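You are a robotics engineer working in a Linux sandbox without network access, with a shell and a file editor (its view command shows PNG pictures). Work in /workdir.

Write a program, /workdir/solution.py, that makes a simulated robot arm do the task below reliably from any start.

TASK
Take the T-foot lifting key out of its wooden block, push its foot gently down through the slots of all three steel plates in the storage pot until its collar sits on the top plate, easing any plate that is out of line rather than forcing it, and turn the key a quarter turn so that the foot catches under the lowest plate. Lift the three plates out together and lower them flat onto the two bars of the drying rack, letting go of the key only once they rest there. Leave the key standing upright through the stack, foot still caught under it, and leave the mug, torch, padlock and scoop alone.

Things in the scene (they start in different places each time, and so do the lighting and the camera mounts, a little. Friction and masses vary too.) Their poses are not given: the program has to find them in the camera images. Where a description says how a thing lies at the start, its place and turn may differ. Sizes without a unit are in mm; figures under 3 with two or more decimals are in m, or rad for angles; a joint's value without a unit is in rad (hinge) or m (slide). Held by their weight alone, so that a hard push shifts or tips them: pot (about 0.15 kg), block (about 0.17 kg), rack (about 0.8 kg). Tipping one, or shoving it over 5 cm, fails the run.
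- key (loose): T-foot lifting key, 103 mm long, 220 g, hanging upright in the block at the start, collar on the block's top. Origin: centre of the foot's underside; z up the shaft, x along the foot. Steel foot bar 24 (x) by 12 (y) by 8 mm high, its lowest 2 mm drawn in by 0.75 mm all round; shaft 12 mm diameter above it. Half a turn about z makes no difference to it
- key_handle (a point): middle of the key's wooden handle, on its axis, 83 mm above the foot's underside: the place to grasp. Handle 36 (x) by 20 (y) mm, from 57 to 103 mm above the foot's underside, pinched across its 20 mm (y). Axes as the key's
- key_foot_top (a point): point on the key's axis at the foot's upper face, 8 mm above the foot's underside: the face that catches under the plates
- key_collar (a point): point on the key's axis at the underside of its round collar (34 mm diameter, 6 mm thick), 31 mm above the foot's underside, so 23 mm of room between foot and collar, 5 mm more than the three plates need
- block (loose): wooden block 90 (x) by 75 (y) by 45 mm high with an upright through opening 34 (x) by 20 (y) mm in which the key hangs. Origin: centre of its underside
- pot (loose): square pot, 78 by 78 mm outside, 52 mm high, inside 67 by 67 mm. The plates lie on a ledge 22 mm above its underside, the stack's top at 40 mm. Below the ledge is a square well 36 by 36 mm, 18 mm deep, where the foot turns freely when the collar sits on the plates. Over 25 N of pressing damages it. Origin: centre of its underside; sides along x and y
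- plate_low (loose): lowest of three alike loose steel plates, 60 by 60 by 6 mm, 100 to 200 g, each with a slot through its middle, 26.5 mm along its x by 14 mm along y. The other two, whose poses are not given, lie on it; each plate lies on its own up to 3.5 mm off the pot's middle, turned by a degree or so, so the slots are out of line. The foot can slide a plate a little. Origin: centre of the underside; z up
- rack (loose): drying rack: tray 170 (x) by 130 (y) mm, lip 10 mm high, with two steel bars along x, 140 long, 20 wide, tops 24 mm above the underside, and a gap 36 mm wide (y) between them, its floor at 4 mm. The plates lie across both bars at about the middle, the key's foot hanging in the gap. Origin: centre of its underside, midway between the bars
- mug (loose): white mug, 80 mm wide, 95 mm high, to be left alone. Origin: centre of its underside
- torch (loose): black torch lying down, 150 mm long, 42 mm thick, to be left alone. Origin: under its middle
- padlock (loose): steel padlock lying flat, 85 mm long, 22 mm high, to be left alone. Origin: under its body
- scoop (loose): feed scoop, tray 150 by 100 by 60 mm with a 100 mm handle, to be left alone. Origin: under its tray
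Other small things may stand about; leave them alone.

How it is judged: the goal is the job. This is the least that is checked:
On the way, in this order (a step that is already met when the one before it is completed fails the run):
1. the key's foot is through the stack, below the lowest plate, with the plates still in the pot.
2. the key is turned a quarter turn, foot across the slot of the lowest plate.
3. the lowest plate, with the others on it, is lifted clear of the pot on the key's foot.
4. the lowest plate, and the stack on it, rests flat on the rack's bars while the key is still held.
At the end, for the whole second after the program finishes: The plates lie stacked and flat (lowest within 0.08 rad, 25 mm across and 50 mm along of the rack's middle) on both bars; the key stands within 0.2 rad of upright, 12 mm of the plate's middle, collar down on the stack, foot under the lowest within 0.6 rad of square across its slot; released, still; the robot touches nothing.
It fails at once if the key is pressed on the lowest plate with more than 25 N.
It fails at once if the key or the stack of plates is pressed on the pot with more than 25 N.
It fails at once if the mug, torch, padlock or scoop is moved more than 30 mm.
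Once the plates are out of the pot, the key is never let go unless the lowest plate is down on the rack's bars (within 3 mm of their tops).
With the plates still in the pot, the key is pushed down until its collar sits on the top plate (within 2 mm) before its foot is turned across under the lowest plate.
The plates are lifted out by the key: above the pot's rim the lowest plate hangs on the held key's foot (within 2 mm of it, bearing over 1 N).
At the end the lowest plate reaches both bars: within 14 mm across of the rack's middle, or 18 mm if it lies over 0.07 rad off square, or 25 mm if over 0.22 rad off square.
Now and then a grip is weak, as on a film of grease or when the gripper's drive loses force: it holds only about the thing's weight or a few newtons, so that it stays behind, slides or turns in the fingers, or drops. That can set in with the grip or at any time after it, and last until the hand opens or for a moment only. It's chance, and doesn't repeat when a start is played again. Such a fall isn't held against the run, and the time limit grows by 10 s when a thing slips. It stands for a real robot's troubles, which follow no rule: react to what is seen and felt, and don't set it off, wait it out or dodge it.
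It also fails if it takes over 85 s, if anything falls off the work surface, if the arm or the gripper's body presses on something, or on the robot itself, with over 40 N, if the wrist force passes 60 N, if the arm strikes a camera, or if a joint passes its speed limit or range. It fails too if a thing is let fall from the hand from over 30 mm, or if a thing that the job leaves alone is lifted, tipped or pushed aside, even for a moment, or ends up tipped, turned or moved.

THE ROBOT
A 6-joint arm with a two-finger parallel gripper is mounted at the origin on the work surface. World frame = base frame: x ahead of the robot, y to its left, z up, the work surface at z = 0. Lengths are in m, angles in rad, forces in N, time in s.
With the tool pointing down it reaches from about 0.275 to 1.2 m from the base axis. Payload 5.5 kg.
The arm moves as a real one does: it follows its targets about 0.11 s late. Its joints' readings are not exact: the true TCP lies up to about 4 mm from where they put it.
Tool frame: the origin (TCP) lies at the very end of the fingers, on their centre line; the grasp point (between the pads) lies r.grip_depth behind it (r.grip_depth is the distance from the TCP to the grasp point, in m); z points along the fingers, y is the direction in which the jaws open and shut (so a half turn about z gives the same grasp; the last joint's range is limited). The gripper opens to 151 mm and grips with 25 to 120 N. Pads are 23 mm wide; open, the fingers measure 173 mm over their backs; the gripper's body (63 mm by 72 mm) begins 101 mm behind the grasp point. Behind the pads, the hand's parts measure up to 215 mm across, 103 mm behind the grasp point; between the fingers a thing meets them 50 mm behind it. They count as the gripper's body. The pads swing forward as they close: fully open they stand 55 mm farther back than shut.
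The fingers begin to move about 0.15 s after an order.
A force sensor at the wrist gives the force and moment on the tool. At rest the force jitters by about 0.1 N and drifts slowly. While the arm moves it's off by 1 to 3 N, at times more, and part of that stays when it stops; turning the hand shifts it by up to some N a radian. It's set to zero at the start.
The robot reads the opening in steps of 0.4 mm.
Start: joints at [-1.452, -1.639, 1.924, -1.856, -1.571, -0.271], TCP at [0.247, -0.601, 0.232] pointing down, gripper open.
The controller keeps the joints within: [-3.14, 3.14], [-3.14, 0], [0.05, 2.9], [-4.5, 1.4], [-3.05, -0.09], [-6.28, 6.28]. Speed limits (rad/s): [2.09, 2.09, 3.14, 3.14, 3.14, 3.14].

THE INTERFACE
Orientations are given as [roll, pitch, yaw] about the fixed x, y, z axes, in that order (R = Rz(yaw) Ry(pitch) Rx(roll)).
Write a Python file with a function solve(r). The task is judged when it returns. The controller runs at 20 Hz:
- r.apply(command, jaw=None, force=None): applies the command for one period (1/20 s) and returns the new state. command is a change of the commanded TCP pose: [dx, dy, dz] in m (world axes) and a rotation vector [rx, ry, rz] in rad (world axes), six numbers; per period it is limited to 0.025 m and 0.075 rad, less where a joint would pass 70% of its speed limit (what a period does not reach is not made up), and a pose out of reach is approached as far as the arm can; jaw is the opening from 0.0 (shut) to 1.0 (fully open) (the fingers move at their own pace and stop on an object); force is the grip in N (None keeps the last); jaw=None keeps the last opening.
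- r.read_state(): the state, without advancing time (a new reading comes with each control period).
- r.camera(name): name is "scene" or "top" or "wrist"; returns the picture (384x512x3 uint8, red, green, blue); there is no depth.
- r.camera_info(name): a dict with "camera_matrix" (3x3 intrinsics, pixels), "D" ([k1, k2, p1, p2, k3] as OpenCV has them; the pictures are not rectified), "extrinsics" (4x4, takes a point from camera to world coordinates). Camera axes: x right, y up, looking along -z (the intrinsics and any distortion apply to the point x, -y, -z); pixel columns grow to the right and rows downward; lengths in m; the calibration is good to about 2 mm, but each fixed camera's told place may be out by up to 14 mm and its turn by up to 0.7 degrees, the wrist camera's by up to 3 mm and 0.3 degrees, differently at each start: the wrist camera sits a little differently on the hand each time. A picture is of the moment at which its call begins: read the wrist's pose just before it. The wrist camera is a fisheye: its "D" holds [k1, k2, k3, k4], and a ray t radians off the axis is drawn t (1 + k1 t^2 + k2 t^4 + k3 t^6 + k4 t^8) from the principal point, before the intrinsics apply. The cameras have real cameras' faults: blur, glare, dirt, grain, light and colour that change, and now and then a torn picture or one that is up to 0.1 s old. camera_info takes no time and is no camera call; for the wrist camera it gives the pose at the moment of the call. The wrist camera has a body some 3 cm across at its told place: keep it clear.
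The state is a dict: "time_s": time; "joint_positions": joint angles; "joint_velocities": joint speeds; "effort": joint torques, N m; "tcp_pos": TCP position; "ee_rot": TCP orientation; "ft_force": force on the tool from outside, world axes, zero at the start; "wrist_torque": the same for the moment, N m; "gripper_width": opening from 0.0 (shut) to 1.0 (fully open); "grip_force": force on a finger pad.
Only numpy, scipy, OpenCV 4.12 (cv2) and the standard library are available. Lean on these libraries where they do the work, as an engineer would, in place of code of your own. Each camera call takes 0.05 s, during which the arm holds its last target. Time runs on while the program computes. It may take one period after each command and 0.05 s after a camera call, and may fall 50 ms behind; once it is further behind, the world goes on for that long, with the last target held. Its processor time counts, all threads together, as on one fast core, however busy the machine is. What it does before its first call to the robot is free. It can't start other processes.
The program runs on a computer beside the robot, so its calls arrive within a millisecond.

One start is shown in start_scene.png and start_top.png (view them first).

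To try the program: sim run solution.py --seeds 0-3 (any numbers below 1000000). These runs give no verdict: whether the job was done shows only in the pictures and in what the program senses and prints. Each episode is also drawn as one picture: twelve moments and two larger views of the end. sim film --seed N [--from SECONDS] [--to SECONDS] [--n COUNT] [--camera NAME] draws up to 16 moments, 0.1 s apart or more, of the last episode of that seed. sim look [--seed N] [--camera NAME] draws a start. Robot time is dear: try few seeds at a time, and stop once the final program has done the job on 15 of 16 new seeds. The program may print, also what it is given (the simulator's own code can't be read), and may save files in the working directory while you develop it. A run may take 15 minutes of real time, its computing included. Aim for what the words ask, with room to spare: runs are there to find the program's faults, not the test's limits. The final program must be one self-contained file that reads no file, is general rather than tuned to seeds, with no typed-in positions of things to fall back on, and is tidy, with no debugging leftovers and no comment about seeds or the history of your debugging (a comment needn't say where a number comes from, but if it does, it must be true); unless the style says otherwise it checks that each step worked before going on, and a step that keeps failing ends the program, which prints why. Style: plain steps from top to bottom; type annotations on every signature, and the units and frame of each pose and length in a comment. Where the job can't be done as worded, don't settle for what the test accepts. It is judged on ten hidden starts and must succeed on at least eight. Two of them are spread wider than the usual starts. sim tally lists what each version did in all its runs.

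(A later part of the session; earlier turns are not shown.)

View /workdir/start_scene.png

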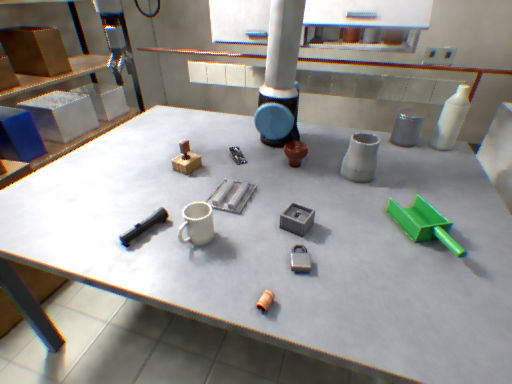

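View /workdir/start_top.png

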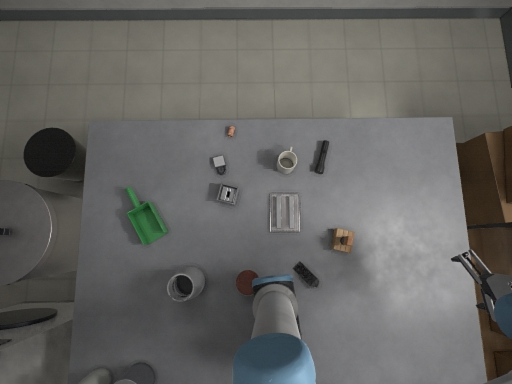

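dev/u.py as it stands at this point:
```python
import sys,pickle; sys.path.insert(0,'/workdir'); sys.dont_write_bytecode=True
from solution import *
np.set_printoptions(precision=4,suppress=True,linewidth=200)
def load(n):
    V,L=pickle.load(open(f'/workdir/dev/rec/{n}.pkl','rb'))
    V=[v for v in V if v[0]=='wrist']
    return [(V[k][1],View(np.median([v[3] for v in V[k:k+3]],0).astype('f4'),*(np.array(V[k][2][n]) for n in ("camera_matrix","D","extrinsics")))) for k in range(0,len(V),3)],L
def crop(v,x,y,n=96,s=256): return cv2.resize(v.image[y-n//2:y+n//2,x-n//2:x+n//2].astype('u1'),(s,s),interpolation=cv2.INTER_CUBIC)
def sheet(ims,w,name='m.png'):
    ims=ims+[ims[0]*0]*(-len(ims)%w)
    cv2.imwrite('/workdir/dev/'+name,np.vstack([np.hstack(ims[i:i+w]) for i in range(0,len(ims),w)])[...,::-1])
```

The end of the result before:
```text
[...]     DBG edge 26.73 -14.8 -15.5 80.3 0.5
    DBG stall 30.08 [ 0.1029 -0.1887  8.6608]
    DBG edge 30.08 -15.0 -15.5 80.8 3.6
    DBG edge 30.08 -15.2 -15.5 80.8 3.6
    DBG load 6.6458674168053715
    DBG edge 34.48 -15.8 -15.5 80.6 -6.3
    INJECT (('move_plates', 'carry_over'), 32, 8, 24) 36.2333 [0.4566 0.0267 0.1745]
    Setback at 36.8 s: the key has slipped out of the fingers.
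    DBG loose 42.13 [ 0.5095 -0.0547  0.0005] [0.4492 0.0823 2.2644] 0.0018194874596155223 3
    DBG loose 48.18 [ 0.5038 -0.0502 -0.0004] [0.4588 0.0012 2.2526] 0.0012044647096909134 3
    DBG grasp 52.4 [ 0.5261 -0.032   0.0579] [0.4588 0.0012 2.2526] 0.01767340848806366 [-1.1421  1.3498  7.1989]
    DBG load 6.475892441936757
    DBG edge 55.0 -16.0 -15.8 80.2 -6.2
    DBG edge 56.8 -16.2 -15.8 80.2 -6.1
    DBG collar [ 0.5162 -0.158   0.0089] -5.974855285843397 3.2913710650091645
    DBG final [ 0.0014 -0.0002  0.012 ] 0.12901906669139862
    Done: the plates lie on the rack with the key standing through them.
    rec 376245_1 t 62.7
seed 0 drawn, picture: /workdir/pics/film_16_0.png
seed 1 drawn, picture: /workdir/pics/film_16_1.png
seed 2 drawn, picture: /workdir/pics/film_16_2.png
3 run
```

```bash
cd /workdir/dev; python3 -c "
from u import *
ims=[]
V,L=load('357802_1'); ims+=[v[1].image.clip(0,255).astype('u1') for v in V[9:12]]
V,L=load('376245_1'); print([round(v[0]['time_s'],1) for v in V]); ims+=[v[1].image.clip(0,255).astype('u1') for v in V if 39<v[0]['time_s']<43][-3:]
sheet(ims,3)
V,L=load('385202_1')
for c,j,s in L:
  if 26.4<s['time_s']<31: print(round(s['time_s'],2),turned(s['tcp_pos']-[.4156,-.2217,.065],.86)*1e3,round(s['ft_force'][2],1),round(s['gripper_width']*151,1),round(s['grip_force']))
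"
```

View /workdir/dev/m.png

```text
[2.7, 5.7, 9.7, 12.6, 14.0, 14.7, 17.4, 18.7, 20.3, 23.5, 25.4, 26.7, 30.1, 30.2, 34.5, 37.9, 39.4, 40.8, 42.1, 44.1, 45.5, 46.8, 48.2, 52.4, 55.0, 56.8, 62.5]
26.41 [-2.1395 -3.7066 29.0242] -2.1 17.3 80
26.46 [-2.1418 -3.7041 28.7239] -1.9 17.3 80
26.51 [-2.0525 -3.7112 28.5013] 2.6 17.3 81
26.71 [-1.6261 -3.7186 28.3657] 6.1 17.3 81
26.76 [-1.6228 -3.6668 28.3706] 6.0 17.3 81
26.81 [-1.5416 -3.5331 28.3971] 5.3 17.3 81
26.86 [-1.4023 -3.2972 28.4278] 4.5 17.3 81
26.91 [-1.235  -2.9797 28.4743] 3.7 17.3 81
26.96 [-1.1804 -2.6705 28.5111] 3.3 17.3 81
27.01 [-1.3335 -2.4684 28.5349] 2.3 17.3 81
27.06 [-1.638  -2.3451 28.5551] 1.4 17.3 81
27.11 [-2.0193 -2.3765 28.5623] 1.4 17.3 81
27.16 [-2.4171 -2.4882 28.5619] 1.4 17.3 81
27.21 [-2.7679 -2.6759 28.5645] 1.2 17.3 81
27.26 [-3.0363 -2.9719 28.5626] 0.9 17.3 80
27.31 [-3.2045 -3.3504 28.5595] 0.9 17.3 80
27.36 [-3.2486 -3.73   28.5503] 1.0 17.3 81
27.41 [-3.1176 -4.0129 28.5372] 1.6 17.3 81
27.46 [-2.8628 -4.1757 28.5114] 1.8 17.3 81
27.51 [-2.5021 -4.2717 28.5032] 2.0 17.3 81
27.56 [-2.098  -4.3203 28.4956] 1.2 17.3 81
27.61 [-1.6784 -4.3385 28.4853] 1.1 17.3 81
27.66 [-1.2651 -4.3285 28.4709] 0.6 17.3 81
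27.71 [-0.8949 -4.2324 28.4625] 0.9 17.3 80
27.76 [-0.6082 -4.0548 28.4705] 1.0 17.3 80
27.81 [-0.4696 -3.7588 28.4942] 1.8 17.3 81
27.86 [-0.5812 -3.3502 28.408 ] 0.0 23.0 0
27.91 [-0.6865 -2.9795 28.4401] -0.1 24.0 0
27.96 [-0.9096 -2.686  28.4549] -0.1 24.0 0
28.01 [-1.1467 -2.6792 28.4554] 0.1 24.0 0
28.06 [-1.3731 -2.8869 28.4418] 0.3 24.0 0
28.11 [-1.5881 -3.1593 28.432 ] -0.1 24.0 0
28.16 [-1.7211 -3.3423 28.4108] 0.0 24.0 0
28.21 [-1.7248 -3.2306 28.4012] 0.1 24.0 0
28.26 [-1.5916 -3.0241 28.3926] -0.2 24.0 0
28.31 [-1.3413 -2.7074 28.4422] 13.0 18.4 50
28.36 [-0.7221 -2.3231 28.8591] 7.5 17.3 79
28.41 [-0.5878 -2.0296 28.8885] 7.0 17.3 79
28.46 [-0.4171 -1.6671 28.9409] 5.3 17.3 80
28.51 [-0.2562 -1.271  28.9804] 4.3 17.3 80
28.56 [-0.0979 -0.8655 29.0085] 3.5 17.3 80
28.61 [ 0.0593 -0.4762 29.0248] 2.9 17.3 80
28.66 [ 0.2157 -0.1325 29.0384] 3.5 17.3 80
28.71 [ 0.379   0.2514 29.0444] 2.7 17.3 80
28.76 [ 0.5548  0.6558 29.0548] 2.7 17.3 80
28.81 [ 0.7299  1.0613 29.0585] 2.5 17.3 80
28.86 [ 0.9133  1.4654 29.0652] 2.1 17.3 80
28.91 [ 1.0994  1.8702 29.0743] 1.9 17.3 80
28.96 [ 1.251   2.2592 29.0755] 1.5 17.3 80
29.01 [ 1.2189  2.561  29.0889] 1.1 17.3 80
29.06 [ 1.0102  2.7769 29.1073] 0.6 17.3 80
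29.11 [ 0.6825  2.928  29.122 ] 0.3 17.3 80
29.16 [ 0.2739  2.9974 29.1174] 0.3 17.3 80
29.21 [-0.1566  2.9894 29.112 ] 0.1 17.3 80
29.26 [-0.5691  2.8953 29.1089] 0.2 17.3 80
29.31 [-0.9956  2.8189 29.106 ] 0.6 17.3 80
29.36 [-1.4023  2.6922 29.1014] 0.6 17.3 80
29.41 [-1.7601  2.5128 29.101 ] 0.6 17.3 80
29.46 [-2.0883  2.2468 29.1004] 0.4 17.3 80
29.51 [-2.3809  1.9234 29.0924] 0.3 17.3 80
29.56 [-2.6159  1.5572 29.0936] 0.3 17.3 80
29.61 [-2.8007  1.1594 29.0911] 0.3 17.3 80
29.66 [-2.9318  0.7408 29.0793] 0.5 17.3 80
29.71 [-3.0003  0.3104 29.0716] 0.6 17.3 80
29.76 [-3.0205 -0.1009 29.0583] 1.2 17.3 80
29.81 [-2.9876 -0.5258 29.0395] 1.3 17.3 80
29.86 [-2.8855 -0.9537 29.0306] 1.0 17.3 80
29.91 [-2.7371 -1.3569 29.0092] 0.6 17.3 80
29.96 [-2.5182 -1.7336 29.0016] 0.8 17.3 80
30.01 [-2.2533 -2.0733 28.989 ] 0.7 17.3 80
30.06 [-1.9468 -2.3771 28.9724] 0.7 17.3 80
30.11 [-1.6113 -2.6308 28.9418] 0.0 17.3 80
30.16 [-1.2552 -2.8323 28.9003] -0.9 17.3 80
30.21 [-0.9093 -2.9768 28.8199] -2.1 17.3 80
30.26 [-0.5401 -3.0636 28.7481] -2.1 17.3 80
30.31 [-0.2699 -3.1115 28.6561] -1.9 17.3 80
30.36 [-0.1413 -3.1285 28.5077] -2.1 17.3 80
30.41 [-0.0962 -3.1343 28.3196] -2.0 17.3 80
30.46 [-0.0845 -3.1382 28.1241] -1.9 17.3 80
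30.51 [-0.0868 -3.1391 27.9196] -2.2 17.3 80
30.56 [-0.0826 -3.1379 27.7245] -1.9 17.3 80
30.61 [-0.0829 -3.1353 27.5235] -1.9 17.3 80
30.66 [-0.0786 -3.1405 27.3272] -1.8 17.3 80
30.71 [-0.0778 -3.1382 27.1289] -2.1 17.3 80
30.76 [-0.0829 -3.1403 26.9249] -1.8 17.3 80
30.81 [-0.08   -3.1393 26.7207] -1.7 17.3 80
30.86 [-0.0762 -3.1443 26.4829] -1.8 17.3 80
30.91 [-0.076  -3.1433 26.2134] -1.8 17.3 80
30.96 [-0.0792 -3.1449 25.9241] -1.6 17.3 80
```

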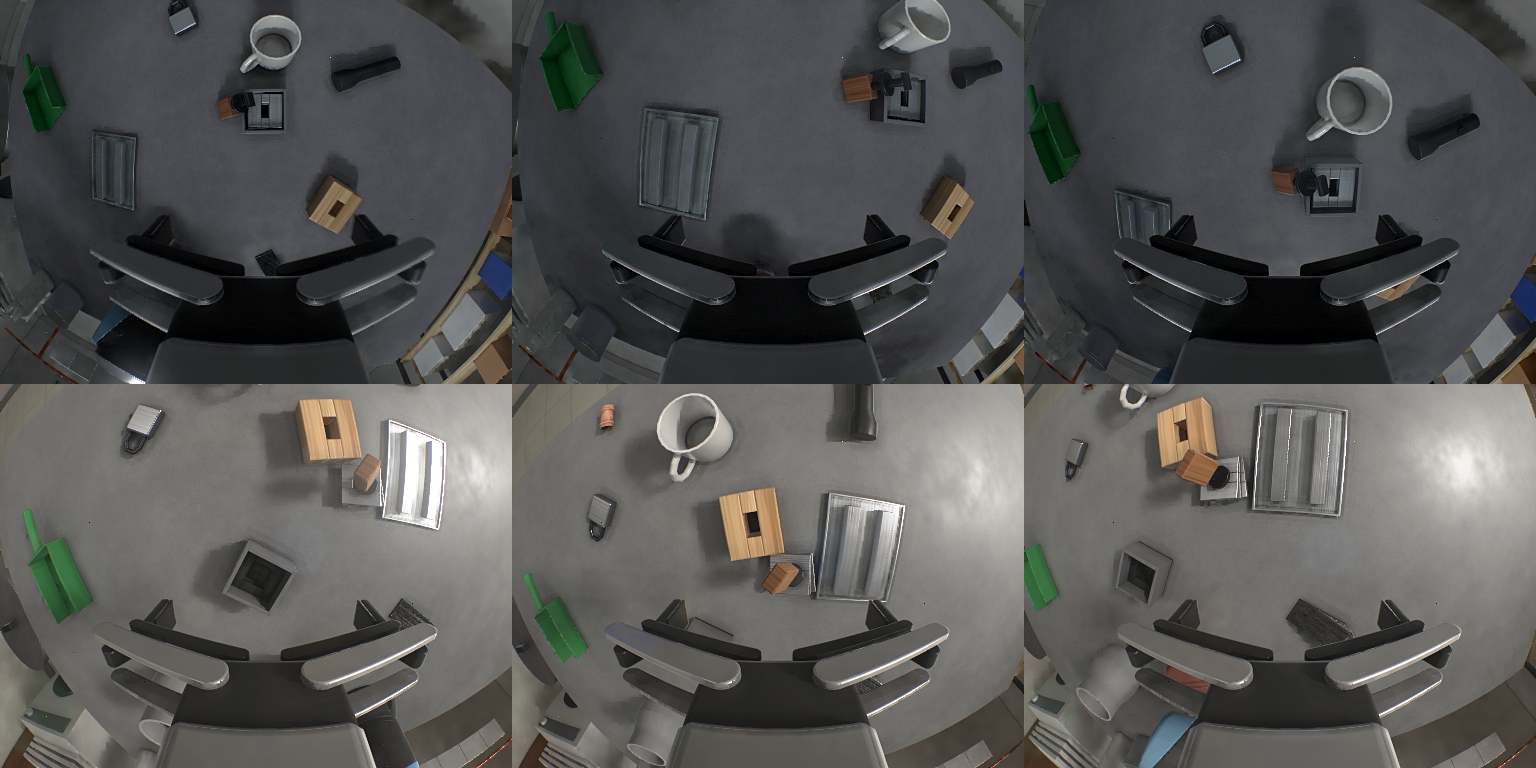

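```bash
cd /workdir/dev; cat > t4.py <<'E'
from u import *
import time,solution
def hl(V):
    v=V[5][1]; c=v.pose[:3,3].copy(); c[2]=.014; yaw=V[5][0]['ee_rot'][2]
    key,_=locate_upright_key(v,c,.018,yaw+np.linspace(-.45,.45,19))
    handle = level_grid(at_height(key, .117), np.full(2, 0.007), 0.001)
    wood = turned(outline([Rect(0.075, 0.055, BLOCK_TOP)], 0.002)[0], yaw) + at_height(key, 0.0)
    return float(np.mean([np.median(hue(v.sample(p))) for p in (handle, wood[None])]))
def prep(n,shift):
    V,L=load(n); o=[]
    for s,v in V:
        g=np.median(v.image[:200:6,::6],axis=(0,1))+1
        o.append((s,v._replace(image=v.image*(g.mean()/g)).shifted(turned([*shift,0],np.pi/2+s['ee_rot'][2]))))
    return o
def run(cases):
  ims=[]
  for n,shift,ts,spot in cases:
    V=prep(n,shift); h=hl(V)
    for t in ts:
        k=np.argmin([abs(s['time_s']-t) for s,v in V]); views=[v for s,v in V[k-2:k+1]]
        P=[handle_silhouette(v,np.array([*spot,.05]),.09,h) for v in views]
        t0=time.process_time(); o,R,m=fit_key(views,P); print(n,t,o,R.apply(UP),R.apply([1,0,0]),m,time.process_time()-t0)
        for v,p in zip(views,P):
            c=v.project(p.mean(0)).astype(int); im=crop(v._replace(image=v.image.clip(0,255)),*c,96,384)
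            f=lambda q: np.rint((v.project(q)-c+48+.5)*4-.5).astype(int).tolist()
            for u in f(p): cv2.circle(im,u,0,(0,255,0),-1)
            for u in f(R.apply((np.array(list(np.ndindex(2,2,2)))-.5)*HANDLE_SIZE+.08*UP)+o): cv2.circle(im,u,2,(255,0,0),-1)
            cv2.line(im,f(o),f(o+R.apply(UP)*.057),(0,255,255)); ims.append(im)
  sheet([cv2.resize(i,(256,256),interpolation=cv2.INTER_AREA) for i in ims] if len(ims)>12 else ims,6 if len(ims)>12 else 3)
C=[('357802_1',(-.0009,-.0015),(26.57,32.63),(.57,.05)),('376245_1',(.0026,-.0021),(42.13,48.18),(.53,-.03))]
if __name__=='__main__': run(C)
E
python3 t4.py
```

View /workdir/dev/m.png

```text
357802_1 26.57 [ 0.5573  0.0901 -0.0465] [ 0.2308 -0.4279  0.8739] [0.8362 0.5464 0.0467] 0.0018265914033755572 0.05163469899999984
357802_1 32.63 [ 0.5584  0.083  -0.0467] [ 0.2325 -0.3163  0.9197] [ 0.8456  0.5329 -0.0305] 0.001547586336269362 0.05620271199999993
376245_1 42.13 [ 0.5083 -0.054   0.001 ] [0.3003 0.3276 0.8958] [-0.6322  0.7716 -0.0703] 0.0019051707472988548 0.056123601999999995
376245_1 48.18 [ 0.5038 -0.051  -0.0002] [0.3406 0.2879 0.8951] [ 0.6484 -0.7613 -0.0019] 0.0012323712721672624 0.06635937500000022
```

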